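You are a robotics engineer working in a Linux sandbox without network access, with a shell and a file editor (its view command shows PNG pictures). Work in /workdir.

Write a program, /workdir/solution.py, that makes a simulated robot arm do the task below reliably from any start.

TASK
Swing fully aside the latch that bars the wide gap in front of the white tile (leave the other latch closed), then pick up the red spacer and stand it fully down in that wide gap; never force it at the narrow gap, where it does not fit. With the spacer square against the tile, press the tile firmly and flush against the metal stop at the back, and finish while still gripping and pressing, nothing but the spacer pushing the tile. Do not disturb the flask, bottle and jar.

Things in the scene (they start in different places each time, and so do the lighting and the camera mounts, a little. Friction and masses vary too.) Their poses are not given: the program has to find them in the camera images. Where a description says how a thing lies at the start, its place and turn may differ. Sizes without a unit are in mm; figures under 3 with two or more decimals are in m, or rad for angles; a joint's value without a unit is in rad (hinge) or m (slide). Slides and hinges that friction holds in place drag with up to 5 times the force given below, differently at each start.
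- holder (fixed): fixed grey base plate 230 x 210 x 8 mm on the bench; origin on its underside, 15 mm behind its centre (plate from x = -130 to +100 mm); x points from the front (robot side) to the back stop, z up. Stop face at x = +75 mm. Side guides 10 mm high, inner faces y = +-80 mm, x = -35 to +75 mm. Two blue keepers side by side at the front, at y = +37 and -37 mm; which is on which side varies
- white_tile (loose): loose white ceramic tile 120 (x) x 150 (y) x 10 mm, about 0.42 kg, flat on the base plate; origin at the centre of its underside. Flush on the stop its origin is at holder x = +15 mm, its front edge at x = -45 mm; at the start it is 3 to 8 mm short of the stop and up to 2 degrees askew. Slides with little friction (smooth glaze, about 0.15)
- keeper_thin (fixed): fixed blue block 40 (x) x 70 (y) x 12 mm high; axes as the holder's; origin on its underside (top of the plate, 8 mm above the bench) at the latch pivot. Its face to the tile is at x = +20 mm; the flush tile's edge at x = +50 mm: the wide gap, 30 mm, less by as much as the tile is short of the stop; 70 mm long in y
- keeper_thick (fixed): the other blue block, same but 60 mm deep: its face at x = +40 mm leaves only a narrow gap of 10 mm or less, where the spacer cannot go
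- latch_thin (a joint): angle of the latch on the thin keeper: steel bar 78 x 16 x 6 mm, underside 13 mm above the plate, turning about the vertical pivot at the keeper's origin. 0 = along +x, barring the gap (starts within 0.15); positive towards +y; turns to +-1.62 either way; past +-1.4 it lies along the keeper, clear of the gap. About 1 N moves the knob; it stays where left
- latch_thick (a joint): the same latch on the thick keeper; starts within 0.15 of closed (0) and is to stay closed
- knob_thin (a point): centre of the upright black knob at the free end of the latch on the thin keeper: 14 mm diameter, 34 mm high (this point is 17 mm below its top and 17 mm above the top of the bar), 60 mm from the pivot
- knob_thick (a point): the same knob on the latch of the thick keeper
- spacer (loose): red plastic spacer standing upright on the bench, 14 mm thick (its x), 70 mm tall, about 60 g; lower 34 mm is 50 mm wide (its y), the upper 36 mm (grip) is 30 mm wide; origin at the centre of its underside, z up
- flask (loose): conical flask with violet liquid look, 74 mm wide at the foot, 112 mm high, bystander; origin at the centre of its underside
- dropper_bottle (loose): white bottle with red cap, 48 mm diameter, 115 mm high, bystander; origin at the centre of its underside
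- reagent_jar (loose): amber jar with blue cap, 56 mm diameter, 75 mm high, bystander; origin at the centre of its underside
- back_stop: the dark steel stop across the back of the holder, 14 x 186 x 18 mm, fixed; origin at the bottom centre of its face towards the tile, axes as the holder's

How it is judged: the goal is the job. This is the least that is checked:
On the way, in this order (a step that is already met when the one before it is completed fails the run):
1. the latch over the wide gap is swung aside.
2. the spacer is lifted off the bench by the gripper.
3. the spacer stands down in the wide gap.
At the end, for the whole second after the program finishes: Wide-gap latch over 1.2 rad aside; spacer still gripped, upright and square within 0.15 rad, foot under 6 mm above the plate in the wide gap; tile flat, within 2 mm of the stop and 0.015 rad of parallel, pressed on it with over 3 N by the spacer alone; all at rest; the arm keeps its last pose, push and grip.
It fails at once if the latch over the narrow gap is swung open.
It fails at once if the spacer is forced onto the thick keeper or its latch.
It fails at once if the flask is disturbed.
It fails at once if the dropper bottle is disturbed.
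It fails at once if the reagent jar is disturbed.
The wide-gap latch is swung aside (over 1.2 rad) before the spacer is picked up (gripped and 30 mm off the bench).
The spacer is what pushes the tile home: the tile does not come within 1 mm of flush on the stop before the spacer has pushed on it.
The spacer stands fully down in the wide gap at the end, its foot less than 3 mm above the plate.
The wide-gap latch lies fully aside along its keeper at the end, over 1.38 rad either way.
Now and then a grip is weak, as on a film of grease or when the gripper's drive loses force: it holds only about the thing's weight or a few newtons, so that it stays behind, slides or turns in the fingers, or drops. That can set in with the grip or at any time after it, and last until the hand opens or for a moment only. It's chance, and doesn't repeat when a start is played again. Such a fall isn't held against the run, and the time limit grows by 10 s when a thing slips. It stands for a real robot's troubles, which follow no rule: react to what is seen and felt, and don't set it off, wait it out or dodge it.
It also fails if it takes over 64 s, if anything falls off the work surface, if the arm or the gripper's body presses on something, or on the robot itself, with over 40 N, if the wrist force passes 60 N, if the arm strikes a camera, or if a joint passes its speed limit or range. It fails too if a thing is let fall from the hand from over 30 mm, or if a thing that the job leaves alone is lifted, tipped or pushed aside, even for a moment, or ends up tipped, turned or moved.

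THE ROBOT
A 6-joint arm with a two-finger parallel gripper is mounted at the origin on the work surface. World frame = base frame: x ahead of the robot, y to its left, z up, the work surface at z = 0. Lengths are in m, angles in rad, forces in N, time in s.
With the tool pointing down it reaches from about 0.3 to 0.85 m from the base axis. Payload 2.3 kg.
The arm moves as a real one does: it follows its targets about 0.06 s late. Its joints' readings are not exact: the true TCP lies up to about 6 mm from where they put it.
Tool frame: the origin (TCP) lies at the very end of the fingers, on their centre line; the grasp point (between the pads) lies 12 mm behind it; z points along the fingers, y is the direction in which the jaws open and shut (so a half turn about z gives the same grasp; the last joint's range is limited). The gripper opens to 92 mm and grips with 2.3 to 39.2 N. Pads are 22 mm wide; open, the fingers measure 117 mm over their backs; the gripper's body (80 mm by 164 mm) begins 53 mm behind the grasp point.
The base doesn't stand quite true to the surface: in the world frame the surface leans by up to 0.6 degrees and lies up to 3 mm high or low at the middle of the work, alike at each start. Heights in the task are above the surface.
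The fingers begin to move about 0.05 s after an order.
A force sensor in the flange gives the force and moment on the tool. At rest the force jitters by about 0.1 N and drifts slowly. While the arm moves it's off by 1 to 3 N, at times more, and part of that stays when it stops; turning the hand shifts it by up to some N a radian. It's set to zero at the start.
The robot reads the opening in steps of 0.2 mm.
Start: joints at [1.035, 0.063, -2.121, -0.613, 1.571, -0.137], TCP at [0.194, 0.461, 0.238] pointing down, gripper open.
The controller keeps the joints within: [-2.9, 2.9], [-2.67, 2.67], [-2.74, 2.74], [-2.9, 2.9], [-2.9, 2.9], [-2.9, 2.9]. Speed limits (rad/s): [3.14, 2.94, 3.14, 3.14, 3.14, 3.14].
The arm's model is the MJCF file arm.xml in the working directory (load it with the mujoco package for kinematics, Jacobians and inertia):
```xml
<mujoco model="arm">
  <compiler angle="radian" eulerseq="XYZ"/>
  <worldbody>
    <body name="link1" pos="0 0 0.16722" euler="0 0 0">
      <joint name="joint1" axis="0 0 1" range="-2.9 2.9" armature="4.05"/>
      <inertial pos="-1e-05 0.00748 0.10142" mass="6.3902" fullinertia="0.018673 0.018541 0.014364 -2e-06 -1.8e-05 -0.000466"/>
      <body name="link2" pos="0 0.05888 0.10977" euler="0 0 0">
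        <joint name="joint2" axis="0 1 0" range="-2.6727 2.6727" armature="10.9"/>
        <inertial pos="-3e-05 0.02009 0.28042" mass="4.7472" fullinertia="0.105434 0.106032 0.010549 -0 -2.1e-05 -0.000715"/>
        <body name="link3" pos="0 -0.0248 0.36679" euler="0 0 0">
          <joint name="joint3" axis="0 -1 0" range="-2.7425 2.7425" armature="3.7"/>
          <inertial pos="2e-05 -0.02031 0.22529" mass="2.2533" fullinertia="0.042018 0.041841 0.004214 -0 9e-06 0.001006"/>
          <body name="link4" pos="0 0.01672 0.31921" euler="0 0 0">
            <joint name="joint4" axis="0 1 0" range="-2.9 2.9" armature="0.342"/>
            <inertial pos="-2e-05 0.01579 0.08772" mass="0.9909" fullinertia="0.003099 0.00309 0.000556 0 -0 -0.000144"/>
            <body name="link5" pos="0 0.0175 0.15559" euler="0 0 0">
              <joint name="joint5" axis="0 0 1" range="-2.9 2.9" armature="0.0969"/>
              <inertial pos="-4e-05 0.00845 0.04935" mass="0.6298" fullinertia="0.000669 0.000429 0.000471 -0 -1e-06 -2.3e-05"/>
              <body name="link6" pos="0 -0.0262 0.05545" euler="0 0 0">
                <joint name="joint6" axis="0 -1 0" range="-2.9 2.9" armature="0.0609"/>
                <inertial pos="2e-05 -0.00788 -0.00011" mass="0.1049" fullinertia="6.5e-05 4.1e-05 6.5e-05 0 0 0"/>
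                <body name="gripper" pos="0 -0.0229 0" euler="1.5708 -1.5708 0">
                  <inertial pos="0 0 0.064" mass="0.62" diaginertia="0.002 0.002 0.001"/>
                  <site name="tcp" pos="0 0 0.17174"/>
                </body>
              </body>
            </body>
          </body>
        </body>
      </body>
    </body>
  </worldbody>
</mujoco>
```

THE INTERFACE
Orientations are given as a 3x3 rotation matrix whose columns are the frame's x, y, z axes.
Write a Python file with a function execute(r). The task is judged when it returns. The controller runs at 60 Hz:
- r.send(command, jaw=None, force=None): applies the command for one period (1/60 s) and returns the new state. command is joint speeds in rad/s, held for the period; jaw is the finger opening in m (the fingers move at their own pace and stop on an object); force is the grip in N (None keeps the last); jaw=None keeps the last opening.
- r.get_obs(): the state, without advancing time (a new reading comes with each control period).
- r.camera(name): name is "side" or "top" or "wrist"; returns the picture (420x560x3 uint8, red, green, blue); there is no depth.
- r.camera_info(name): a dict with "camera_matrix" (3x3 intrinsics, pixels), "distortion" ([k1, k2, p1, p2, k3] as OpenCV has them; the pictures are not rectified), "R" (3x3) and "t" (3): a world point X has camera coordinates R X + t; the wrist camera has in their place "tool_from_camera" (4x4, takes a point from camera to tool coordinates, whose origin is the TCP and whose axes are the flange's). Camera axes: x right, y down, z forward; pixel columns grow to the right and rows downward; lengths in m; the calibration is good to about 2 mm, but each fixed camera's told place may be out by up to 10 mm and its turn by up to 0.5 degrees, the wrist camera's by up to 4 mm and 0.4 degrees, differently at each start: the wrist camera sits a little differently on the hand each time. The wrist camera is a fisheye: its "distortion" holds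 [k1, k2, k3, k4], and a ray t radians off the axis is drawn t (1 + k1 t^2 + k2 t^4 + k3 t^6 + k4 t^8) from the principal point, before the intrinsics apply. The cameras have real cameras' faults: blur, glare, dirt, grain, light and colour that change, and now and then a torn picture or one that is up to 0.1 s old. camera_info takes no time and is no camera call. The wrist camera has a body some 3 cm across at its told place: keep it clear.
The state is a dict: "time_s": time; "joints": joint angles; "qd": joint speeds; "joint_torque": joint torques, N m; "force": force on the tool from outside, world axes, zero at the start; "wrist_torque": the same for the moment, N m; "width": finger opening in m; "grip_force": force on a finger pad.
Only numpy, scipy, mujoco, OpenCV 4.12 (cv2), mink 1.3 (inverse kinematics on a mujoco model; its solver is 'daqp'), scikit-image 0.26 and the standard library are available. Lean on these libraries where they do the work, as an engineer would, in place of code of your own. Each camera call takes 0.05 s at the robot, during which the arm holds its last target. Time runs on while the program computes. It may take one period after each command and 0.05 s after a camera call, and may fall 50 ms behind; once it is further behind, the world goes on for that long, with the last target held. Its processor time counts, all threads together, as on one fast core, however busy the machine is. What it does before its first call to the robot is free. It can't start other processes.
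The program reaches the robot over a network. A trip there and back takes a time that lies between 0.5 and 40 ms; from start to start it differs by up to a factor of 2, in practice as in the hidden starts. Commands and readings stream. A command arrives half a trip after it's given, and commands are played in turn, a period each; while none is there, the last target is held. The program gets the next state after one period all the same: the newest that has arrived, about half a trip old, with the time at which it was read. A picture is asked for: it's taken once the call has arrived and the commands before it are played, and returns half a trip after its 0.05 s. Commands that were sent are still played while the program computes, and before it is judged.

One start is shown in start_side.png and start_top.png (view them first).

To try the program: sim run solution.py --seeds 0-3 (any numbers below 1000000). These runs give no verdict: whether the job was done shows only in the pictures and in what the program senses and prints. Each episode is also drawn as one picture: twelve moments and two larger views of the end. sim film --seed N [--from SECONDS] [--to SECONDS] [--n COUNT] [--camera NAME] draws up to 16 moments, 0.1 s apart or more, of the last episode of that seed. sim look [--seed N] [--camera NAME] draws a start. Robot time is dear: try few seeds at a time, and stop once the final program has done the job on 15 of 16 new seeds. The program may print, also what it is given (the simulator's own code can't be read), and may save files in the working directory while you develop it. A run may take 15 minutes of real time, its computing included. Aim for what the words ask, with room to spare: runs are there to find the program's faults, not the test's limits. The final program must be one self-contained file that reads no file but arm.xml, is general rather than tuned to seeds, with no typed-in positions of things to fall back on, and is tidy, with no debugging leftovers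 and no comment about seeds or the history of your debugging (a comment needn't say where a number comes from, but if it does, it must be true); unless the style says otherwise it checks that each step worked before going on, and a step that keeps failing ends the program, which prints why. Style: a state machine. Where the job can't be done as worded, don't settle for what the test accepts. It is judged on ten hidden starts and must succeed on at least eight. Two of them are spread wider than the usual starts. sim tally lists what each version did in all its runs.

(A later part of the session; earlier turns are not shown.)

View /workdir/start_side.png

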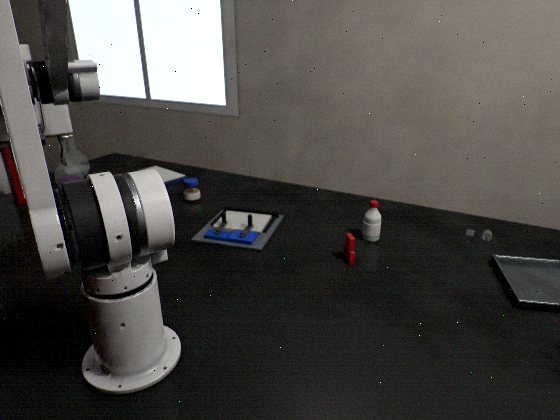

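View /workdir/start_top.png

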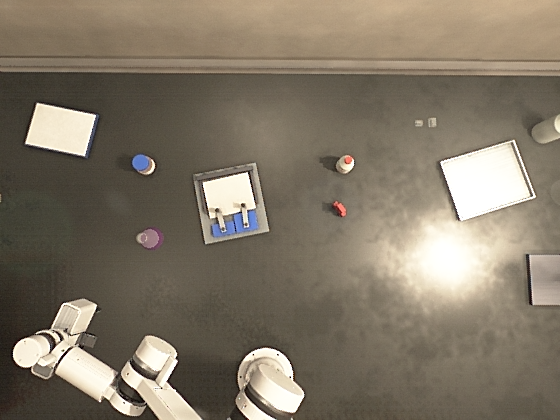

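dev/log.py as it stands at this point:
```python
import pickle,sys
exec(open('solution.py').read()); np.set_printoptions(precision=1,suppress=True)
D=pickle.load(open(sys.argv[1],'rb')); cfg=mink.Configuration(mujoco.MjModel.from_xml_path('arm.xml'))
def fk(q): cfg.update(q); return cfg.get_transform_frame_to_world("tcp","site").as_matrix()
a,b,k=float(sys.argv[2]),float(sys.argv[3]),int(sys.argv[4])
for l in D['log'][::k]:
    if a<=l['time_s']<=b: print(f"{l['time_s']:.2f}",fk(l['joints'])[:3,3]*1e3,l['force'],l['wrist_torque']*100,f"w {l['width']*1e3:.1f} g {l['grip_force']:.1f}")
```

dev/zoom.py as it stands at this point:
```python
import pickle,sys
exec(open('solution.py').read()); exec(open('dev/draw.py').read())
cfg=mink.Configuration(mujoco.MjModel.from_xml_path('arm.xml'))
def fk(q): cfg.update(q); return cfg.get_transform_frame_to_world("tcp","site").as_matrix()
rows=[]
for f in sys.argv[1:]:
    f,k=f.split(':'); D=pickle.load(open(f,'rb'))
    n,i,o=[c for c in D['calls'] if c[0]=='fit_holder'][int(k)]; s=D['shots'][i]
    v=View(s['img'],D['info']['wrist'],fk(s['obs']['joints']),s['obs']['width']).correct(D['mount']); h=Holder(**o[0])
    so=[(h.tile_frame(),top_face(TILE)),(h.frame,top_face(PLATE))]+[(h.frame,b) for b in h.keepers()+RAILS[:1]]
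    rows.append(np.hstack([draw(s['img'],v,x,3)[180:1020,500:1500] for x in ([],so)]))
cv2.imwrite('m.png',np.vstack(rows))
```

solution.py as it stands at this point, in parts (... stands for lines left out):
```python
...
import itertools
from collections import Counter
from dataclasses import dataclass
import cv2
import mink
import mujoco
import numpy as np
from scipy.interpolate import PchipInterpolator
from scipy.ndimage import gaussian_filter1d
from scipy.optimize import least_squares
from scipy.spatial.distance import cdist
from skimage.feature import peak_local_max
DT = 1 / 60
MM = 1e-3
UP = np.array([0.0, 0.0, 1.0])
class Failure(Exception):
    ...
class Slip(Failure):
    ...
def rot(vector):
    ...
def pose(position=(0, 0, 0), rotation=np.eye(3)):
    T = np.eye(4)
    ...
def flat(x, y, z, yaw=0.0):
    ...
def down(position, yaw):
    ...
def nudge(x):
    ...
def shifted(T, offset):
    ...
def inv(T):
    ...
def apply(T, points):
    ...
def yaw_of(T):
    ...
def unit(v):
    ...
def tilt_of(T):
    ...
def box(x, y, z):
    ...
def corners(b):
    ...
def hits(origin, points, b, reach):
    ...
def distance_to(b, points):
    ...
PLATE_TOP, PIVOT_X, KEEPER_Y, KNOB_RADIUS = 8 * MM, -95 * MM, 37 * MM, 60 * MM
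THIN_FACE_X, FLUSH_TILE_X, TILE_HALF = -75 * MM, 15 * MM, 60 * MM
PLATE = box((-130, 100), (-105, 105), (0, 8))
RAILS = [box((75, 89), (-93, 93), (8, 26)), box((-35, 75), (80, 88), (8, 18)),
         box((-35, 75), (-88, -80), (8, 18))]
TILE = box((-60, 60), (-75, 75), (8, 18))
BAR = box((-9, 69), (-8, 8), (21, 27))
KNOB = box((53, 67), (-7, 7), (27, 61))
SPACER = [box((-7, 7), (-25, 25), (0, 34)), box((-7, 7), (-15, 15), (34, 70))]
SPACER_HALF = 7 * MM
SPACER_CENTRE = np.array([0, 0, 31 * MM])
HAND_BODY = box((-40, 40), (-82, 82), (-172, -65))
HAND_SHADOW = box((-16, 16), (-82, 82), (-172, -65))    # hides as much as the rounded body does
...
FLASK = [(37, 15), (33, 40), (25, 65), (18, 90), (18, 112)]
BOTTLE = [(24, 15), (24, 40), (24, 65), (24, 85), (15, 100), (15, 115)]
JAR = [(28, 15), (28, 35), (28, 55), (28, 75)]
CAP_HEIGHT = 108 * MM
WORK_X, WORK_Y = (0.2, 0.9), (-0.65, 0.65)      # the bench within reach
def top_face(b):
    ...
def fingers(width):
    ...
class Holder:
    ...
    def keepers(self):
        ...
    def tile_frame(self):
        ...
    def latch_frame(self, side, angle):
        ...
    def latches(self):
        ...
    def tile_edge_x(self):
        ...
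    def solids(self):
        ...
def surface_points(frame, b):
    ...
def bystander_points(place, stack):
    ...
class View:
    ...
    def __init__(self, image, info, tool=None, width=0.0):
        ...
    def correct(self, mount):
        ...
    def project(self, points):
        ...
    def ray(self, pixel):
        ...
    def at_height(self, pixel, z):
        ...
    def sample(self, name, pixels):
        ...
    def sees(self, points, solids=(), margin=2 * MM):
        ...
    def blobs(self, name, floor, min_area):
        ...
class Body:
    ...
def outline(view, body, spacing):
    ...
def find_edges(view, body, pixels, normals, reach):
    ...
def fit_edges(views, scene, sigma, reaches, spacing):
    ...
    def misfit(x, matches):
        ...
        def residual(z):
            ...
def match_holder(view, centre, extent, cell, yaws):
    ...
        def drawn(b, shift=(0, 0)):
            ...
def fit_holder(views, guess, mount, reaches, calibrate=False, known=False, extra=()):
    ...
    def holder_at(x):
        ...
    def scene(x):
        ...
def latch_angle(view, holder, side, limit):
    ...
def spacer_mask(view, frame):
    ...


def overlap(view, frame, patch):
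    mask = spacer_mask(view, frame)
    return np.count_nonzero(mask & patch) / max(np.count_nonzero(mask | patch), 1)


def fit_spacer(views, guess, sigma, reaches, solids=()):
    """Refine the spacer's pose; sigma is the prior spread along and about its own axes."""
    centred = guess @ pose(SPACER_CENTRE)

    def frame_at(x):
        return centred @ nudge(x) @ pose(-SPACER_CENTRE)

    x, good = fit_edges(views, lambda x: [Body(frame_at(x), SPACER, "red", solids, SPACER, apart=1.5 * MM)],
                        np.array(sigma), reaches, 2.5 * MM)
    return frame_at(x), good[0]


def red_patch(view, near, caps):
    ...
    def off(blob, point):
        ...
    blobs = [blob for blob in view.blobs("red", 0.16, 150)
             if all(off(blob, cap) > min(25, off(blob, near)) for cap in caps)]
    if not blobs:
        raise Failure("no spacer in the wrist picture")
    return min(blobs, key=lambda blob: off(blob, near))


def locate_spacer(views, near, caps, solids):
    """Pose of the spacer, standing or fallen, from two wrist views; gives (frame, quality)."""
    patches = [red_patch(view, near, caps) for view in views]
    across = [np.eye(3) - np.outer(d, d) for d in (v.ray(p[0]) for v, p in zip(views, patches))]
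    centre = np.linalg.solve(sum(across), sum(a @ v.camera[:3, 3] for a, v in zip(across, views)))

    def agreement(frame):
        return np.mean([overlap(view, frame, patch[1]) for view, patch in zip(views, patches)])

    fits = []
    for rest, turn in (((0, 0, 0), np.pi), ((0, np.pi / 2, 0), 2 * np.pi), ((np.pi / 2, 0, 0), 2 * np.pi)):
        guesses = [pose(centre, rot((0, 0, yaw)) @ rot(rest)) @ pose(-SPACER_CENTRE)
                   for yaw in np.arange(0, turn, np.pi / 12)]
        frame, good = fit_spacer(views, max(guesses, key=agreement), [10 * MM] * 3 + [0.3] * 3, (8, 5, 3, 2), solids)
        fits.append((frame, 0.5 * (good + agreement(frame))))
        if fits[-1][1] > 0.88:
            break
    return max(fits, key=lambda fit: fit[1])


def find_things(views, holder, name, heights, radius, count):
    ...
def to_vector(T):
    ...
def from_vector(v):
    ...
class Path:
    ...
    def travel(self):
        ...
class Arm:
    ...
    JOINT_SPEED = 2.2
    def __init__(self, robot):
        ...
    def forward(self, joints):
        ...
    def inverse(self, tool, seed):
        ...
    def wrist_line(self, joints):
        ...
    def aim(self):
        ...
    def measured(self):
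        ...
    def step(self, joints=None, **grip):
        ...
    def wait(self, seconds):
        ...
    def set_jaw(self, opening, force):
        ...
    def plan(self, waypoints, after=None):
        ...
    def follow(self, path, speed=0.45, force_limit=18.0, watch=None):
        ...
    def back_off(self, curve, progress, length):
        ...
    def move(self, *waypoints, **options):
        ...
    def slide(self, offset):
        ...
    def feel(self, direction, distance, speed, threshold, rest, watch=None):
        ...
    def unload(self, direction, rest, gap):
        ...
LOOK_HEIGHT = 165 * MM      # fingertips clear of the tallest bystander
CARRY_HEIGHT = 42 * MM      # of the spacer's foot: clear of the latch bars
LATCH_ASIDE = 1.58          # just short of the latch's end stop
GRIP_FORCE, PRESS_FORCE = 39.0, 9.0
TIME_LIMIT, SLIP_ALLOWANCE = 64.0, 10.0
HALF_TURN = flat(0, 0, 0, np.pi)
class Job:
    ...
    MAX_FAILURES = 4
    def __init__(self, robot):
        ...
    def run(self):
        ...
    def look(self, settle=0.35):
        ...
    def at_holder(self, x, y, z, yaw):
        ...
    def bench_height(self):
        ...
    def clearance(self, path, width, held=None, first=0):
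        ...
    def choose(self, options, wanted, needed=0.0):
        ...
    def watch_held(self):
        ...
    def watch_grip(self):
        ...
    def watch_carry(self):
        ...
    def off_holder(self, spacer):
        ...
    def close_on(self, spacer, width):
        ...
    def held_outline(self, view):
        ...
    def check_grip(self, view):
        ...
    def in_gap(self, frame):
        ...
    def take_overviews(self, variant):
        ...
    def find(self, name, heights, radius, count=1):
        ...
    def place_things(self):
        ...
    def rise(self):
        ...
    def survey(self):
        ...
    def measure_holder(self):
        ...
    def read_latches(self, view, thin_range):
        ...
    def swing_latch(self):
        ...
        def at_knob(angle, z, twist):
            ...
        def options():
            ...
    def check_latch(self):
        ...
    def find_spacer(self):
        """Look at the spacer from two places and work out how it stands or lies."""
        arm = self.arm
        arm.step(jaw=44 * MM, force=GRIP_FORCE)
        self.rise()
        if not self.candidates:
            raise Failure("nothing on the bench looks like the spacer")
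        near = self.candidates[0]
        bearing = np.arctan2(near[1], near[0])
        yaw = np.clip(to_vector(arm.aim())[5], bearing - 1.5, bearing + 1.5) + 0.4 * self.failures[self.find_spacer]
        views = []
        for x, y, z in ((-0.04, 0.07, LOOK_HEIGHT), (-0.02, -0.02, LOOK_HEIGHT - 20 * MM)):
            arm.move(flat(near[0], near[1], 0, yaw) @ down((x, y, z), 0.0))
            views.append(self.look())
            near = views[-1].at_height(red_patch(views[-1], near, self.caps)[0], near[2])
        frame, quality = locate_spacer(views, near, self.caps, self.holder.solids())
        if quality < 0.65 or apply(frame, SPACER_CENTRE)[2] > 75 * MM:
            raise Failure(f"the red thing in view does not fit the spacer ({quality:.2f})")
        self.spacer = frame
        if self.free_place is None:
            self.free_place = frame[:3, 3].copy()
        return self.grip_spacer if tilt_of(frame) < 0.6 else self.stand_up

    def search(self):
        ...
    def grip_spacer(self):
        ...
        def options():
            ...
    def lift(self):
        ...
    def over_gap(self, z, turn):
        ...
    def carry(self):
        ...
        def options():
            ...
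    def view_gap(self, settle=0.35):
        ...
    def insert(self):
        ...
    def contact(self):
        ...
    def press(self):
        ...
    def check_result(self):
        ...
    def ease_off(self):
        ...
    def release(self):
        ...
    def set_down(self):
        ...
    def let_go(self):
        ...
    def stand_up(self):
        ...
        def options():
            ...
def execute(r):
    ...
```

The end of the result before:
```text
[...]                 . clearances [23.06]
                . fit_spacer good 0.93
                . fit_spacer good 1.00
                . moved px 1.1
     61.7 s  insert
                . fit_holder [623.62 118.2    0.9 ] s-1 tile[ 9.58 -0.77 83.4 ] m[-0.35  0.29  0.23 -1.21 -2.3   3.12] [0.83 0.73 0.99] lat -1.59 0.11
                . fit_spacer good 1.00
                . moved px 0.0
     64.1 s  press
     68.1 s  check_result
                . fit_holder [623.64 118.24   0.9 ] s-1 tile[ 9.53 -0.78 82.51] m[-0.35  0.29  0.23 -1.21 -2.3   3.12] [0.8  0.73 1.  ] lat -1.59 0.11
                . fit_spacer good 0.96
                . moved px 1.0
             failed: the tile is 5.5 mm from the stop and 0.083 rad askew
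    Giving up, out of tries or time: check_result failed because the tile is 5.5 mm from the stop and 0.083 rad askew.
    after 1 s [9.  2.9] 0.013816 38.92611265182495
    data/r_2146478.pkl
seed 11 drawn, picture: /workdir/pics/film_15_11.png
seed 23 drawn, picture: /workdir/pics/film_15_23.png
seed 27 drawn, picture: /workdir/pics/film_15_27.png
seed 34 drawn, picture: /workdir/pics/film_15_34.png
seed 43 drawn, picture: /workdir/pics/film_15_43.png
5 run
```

```bash
cd /workdir; cat > dev/crop.py <<'E'
import pickle,sys
exec(open('solution.py').read()); exec(open('dev/draw.py').read())
cfg=mink.Configuration(mujoco.MjModel.from_xml_path('arm.xml'))
def fk(q): cfg.update(q); return cfg.get_transform_frame_to_world("tcp","site").as_matrix()
ims=[]
for a in sys.argv[1:]:
    f,ts=a.split(':'); D=pickle.load(open(f'data/r_{f}.pkl','rb'))
    for t in map(float,ts.split(',')):
        i=min(range(len(D['shots'])),key=lambda i:abs(D['shots'][i]['obs']['time_s']-t)); s=D['shots'][i]
        v=View(s['img'],D['info']['wrist'],fk(s['obs']['joints']),s['obs']['width']).correct(D['mount']); so={}
        for n,j,o in D['calls']:
            if j==i and n in('fit_spacer','locate_spacer'): so[0]=[(o[0],b) for b in SPACER]
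        A=draw(s['img'],v,[],3)[420:1020,650:1150]; B=draw(s['img'],v,sum(so.values(),[]),3)[420:1020,650:1150]
        R=cv2.resize(np.clip(v.channel['red']*400+60,0,255).astype(np.uint8),None,fx=3,fy=3)[420:1020,650:1150]
        im=np.vstack([A,B,np.dstack([R]*3)]); cv2.putText(im,f"{f} t={s['obs']['time_s']:.1f}",(5,25),0,.8,(0,255,255),2); ims.append(cv2.resize(im,None,fx=.66,fy=.66,interpolation=cv2.INTER_AREA))
cv2.imwrite('m.png',np.hstack(ims))
E
python dev/crop.py 2146236:21.3,27.3,34.4 2146218:21.6,31.9,37.6; cp m.png m0.png; python dev/crop.py 2146291:31.1,32.4,34.2,42.6,48.9,55.2; cp m.png m1.png; python dev/zoom.py data/r_2146478.pkl:3 data/r_2146236.pkl:-1; python dev/log.py data/r_2146236.pkl 28.4 30.6 8; echo;  python dev/log.py data/r_2146478.pkl 38.6 40.6 4; echo; python dev/log.py data/r_2146291.pkl 33.2 34.6 4;echo;  python dev/log.py data/r_2146291.pkl 41.8 43.4 4
```

View /workdir/m0.png

View /workdir/m1.png

View /workdir/m.png

```text
28.49 [532.7 209.4  57.4] [-0.3  0.5 -0.2] [ 0.5 -0.1 -0.2] w 14.0 g 16.4
28.62 [532.7 209.4  55.5] [-0.5  0.1 -0.6] [ 0.4  0.6 -0. ] w 14.0 g 16.4
28.76 [532.8 209.4  55.5] [-0.5  0.1 -0.1] [ 0.7  0.8 -0. ] w 14.0 g 16.4
28.89 [532.8 209.4  55.5] [-0.4 -0.   0.1] [ 0.5  0.9 -0.3] w 14.0 g 16.4
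29.02 [532.9 209.5  55.7] [-0.3 -0.4 -0.1] [0.7 0.9 0.2] w 14.0 g 16.4
29.16 [533.3 209.6  56. ] [-0.5 -0.  -0.4] [ 0.7 -0.1  0.1] w 14.0 g 16.4
29.29 [533.2 209.5  54.6] [ 0.  -0.  -0.1] [0.9 0.6 0.7] w 14.0 g 16.4
29.43 [532.9 209.5  52.9] [ 0.1 -0.1 -0.2] [0.8 0.6 0.6] w 14.0 g 16.4
29.56 [533.  209.5  51.9] [-0.1 -0.2  0.3] [ 0.9  0.9 -0.1] w 14.0 g 16.4
29.69 [533.2 209.5  50.9] [-0.3 -0.5 -0.5] [1.6 0.9 1.2] w 14.0 g 16.4
29.82 [533.2 209.6  49.9] [-0.1 -0.2  2. ] [-0.7 11.1 -0.3] w 14.0 g 16.4
29.96 [533.4 209.6  49.1] [-0.6  0.3  2.2] [4.4 9.9 0.2] w 14.0 g 16.4
30.09 [533.4 209.6  48. ] [ 0.  -0.1  2.1] [-0.9 -4.7  0.6] w 14.0 g 16.4
30.23 [533.3 209.6  46.8] [-0.1 -0.5  1.7] [-2.1 -8.2  0. ] w 14.0 g 16.4
30.36 [533.2 209.5  45.6] [-0.1 -0.5  2.3] [-2.3 -8.6  0.3] w 14.0 g 16.4
30.49 [533.2 209.5  44.5] [0.1 0.  1.8] [-0.3 -3.2  0.5] w 14.0 g 16.4

38.60 [565.8  88.6  52.2] [-4.8  1.6  0.5] [ 0.  17.2 -3.3] w 36.0 g 0.0
38.67 [565.8  88.6  51.4] [-4.8  1.2  0.6] [ 0.1 16.5 -3.6] w 36.0 g 0.0
38.73 [565.9  88.6  51.4] [-4.8  1.4  0.7] [ 1.2 16.2 -3.1] w 36.0 g 0.0
38.80 [565.9  88.6  51.5] [-4.7  1.1  0.7] [ 0.4 17.4 -3. ] w 36.0 g 0.0
38.87 [565.9  88.7  51.6] [-4.7  1.3  0.6] [ 1.3 17.9 -2.8] w 31.6 g 0.0
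38.93 [566.   88.6  51.7] [-4.7  1.1  0.5] [ 0.9 16.8 -2.4] w 23.9 g 0.0
39.00 [566.   88.7  51.8] [-5.   0.9  0.4] [ 1.  18.1 -4.3] w 15.4 g 0.0
39.07 [566.   88.6  51.8] [-4.6  1.1  0.1] [ 0.8 16.5 -3.1] w 13.8 g 38.8
39.13 [566.   88.7  51.8] [-5.   1.1  0. ] [ 0.5 16.9 -3. ] w 13.8 g 38.8
39.20 [566.   88.7  51.8] [-4.5  0.9  0.4] [ 0.4 15.6 -3.9] w 13.8 g 23.6
39.32 [566.   88.6  51.8] [-4.9  1.1  0.4] [ 0.3 16.8 -2.8] w 14.0 g 14.3
39.38 [566.   88.7  51.8] [-4.9  1.2  0.6] [-0.  17.  -2.7] w 14.0 g 14.2
39.45 [566.   88.6  51.8] [-4.8  1.1  0.7] [ 1.3 17.2 -3.5] w 14.0 g 14.2
39.52 [566.   88.7  51.8] [-4.8  1.2  0.6] [ 1.  17.6 -2.6] w 14.0 g 14.2
39.58 [566.   88.7  51.8] [-4.8  1.4  0.6] [ 0.5 16.1 -2.9] w 14.0 g 14.2
39.70 [566.   88.7  51.8] [-4.9  1.3  0.6] [ 0.1 16.4 -3.5] w 14.0 g 14.2
39.77 [566.   88.6  51.8] [-4.9  1.3  0.2] [ 0.5 18.2 -3.5] w 14.0 g 14.2
39.83 [566.2  88.7  51.9] [-4.9  1.2  0. ] [ 0.8 16.3 -4. ] w 14.0 g 14.2
39.90 [566.4  88.7  51.7] [-5.3  1.3  2.3] [ 2.3 27.7 -3.5] w 14.0 g 14.2
39.97 [566.4  88.7  51. ] [-4.8  1.4  2.6] [ 2.2 16.7 -3.2] w 14.0 g 14.2
40.03 [566.3  88.7  50.1] [-4.   1.2  2. ] [ 0.2  6.8 -2.6] w 14.0 g 14.2
40.10 [566.1  88.7  49.2] [-4.5  1.6  1.8] [ 0.7  9.1 -3.2] w 14.0 g 14.2
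40.17 [566.   88.6  48.3] [-4.6  1.6  1.7] [ 1.2  8.7 -4.1] w 14.0 g 14.2
40.23 [565.9  88.6  47.6] [-4.4  1.6  2.1] [ 0.9  7.8 -3.3] w 14.0 g 14.2
40.30 [565.9  88.6  47. ] [-4.3  1.5  2.1] [ 0.8  8.5 -3.2] w 14.0 g 14.2
40.37 [565.8  88.6  46.4] [-4.5  1.2  1.7] [ 0.5  7.5 -3.2] w 14.0 g 14.2
40.43 [565.8  88.6  45.7] [-4.8  1.3  1.3] [ 0.5  6.9 -2.6] w 14.0 g 14.2
40.50 [565.8  88.6  45.4] [-5.2  1.5 -0. ] [ 0.5 20.1 -2.7] w 15.4 g 0.0
40.57 [565.8  88.6  45.2] [-4.8  1.6  0.4] [ 1.4 17.5 -2.7] w 22.0 g 0.0

33.23 [ 589.3 -117.6   74.9] [-0.8 -3.   0.7] [ 5.  -2.4  3.7] w 36.0 g 0.0
33.29 [ 589.3 -117.6   70.5] [-0.7 -1.9  0.7] [ 5.5 -2.9  3.8] w 36.0 g 0.0
33.36 [ 589.3 -117.6   66.2] [-1.  -2.3 -0. ] [ 4.6 -3.5  4.8] w 36.0 g 0.0
33.42 [ 589.3 -117.6   62.5] [-1.2 -2.5  0.2] [ 5.9 -3.6  5. ] w 36.0 g 0.0
33.49 [ 589.3 -117.6   59.3] [-0.8 -2.7  0.1] [ 5.9 -2.9  4.6] w 36.0 g 0.0
33.56 [ 589.3 -117.6   56.9] [-0.9 -2.9  0.3] [ 6.6 -3.4  3.6] w 36.0 g 0.0
33.62 [ 589.3 -117.6   55.1] [-1.2 -2.3  0.2] [ 5.3 -2.4  3.6] w 36.0 g 0.0
33.69 [ 589.4 -117.6   54.2] [-1.2 -2.2 -0.1] [ 4.  -3.2  3.9] w 36.0 g 0.0
33.76 [ 589.4 -117.6   54.1] [-0.9 -2.4  0.3] [ 4.8 -2.6  3.8] w 36.0 g 0.0
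33.83 [ 589.4 -117.6   54.1] [-0.9 -2.5  0.3] [ 4.9 -2.4  3.5] w 36.0 g 0.0
33.89 [ 589.4 -117.6   54.1] [-1.  -2.1  0.1] [ 4.2 -2.3  3.7] w 33.1 g 0.0
33.96 [ 589.5 -117.7   54.2] [-0.9 -2.2  0.2] [ 4.4 -2.8  3.4] w 25.9 g 0.0
34.02 [ 589.5 -117.7   54.3] [-1.2 -2.5 -0.1] [ 4.1 -3.5  3.9] w 17.6 g 0.0
34.09 [ 589.5 -117.7   54.4] [-1.1 -2.4 -1.1] [ 4.1 -3.   4.6] w 13.8 g 38.8
34.16 [ 589.5 -117.7   54.4] [-1.1 -2.4 -0.6] [ 3.4 -2.9  4. ] w 13.8 g 38.8
34.23 [ 589.5 -117.7   54.4] [-1.4 -2.4 -0.7] [ 4.2 -3.3  3.9] w 13.8 g 38.8
34.34 [ 589.5 -117.7   54.4] [-1.  -2.6 -0.6] [ 3.9 -3.9  4.5] w 13.8 g 38.8
34.41 [ 589.5 -117.7   54.4] [-1.  -2.3 -0.8] [ 3.5 -3.3  4.4] w 13.8 g 38.8
34.48 [ 589.5 -117.7   54.4] [-0.9 -2.5 -0.8] [ 3.6 -3.1  4. ] w 13.8 g 38.8
34.54 [ 589.5 -117.7   54.4] [-1.1 -2.5 -0.7] [ 4.  -2.9  3.9] w 13.8 g 38.8

41.86 [ 589.5 -117.5   59.7] [-1.4 -2.4 -0.2] [ 4.8 -3.4  3.9] w 36.0 g 0.0
41.92 [ 589.5 -117.5   57. ] [-1.4 -2.5  0.1] [ 5.9 -3.5  4.3] w 36.0 g 0.0
41.99 [ 589.5 -117.5   55.1] [-1.  -2.5  0.5] [ 5.5 -2.9  3.7] w 36.0 g 0.0
42.06 [ 589.5 -117.4   54. ] [-1.1 -2.6  0.8] [ 4.8 -3.6  4.7] w 36.0 g 0.0
42.12 [ 589.6 -117.3   53.7] [-1.3 -2.4  0.3] [ 6.4 -3.5  3.7] w 36.0 g 0.0
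42.19 [ 589.6 -117.2   53.7] [-1.2 -2.5  0.8] [ 6.4 -2.6  3.8] w 36.0 g 0.0
42.26 [ 589.6 -117.2   53.7] [-0.9 -2.5  0.7] [ 7.  -2.5  4.3] w 34.5 g 0.0
42.33 [ 589.7 -117.2   53.8] [-0.9 -2.4  0.6] [ 7.1 -3.2  4.1] w 27.9 g 0.0
42.39 [ 589.7 -117.2   53.9] [-1.4 -2.2  0.7] [ 6.  -2.4  3.5] w 19.6 g 0.0
42.46 [ 589.7 -117.2   54. ] [-0.8 -2.   0. ] [ 9.2 -3.1  3.2] w 13.8 g 38.8
42.52 [ 589.7 -117.2   54. ] [-0.9 -2.4 -0.2] [ 5.1 -3.   3.6] w 13.8 g 38.8
42.59 [ 589.7 -117.2   54. ] [-1.  -2.5 -0.3] [ 6.2 -2.1  3.8] w 13.8 g 38.8
42.71 [ 589.7 -117.2   54. ] [-0.9 -2.6 -0.3] [ 5.5 -2.6  3.6] w 14.0 g 10.0
42.77 [ 589.7 -117.2   54. ] [-1.  -2.5 -0.1] [ 5.5 -2.2  4.6] w 14.0 g 9.8
42.84 [ 589.7 -117.2   54. ] [-0.7 -2.4 -0.5] [ 6.4 -2.4  3.5] w 14.0 g 9.8
42.91 [ 589.7 -117.2   54. ] [-1.  -2.4 -0.4] [ 5.7 -2.   3.6] w 14.0 g 9.8
42.98 [ 589.7 -117.2   54. ] [-0.8 -2.6 -0.4] [ 5.9 -3.2  3.1] w 14.0 g 9.8
43.09 [ 589.7 -117.2   54. ] [-1.  -2.4 -0.4] [ 5.8 -1.8  2.5] w 14.0 g 9.8
43.16 [ 589.7 -117.2   54. ] [-0.8 -2.5 -0.2] [ 5.8 -1.8  2.9] w 14.0 g 9.8
43.23 [ 589.8 -117.2   54. ] [-0.6 -2.6 -0.2] [ 5.9 -2.2  4.2] w 14.0 g 9.8
43.29 [ 590.1 -117.3   54.2] [-0.9 -2.7 -0.5] [ 5.5 -2.6  3.3] w 14.0 g 9.8
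43.36 [ 590.2 -117.4   53.8] [-1.2 -3.   1.2] [4.1 6.2 3.6] w 14.0 g 9.8
```

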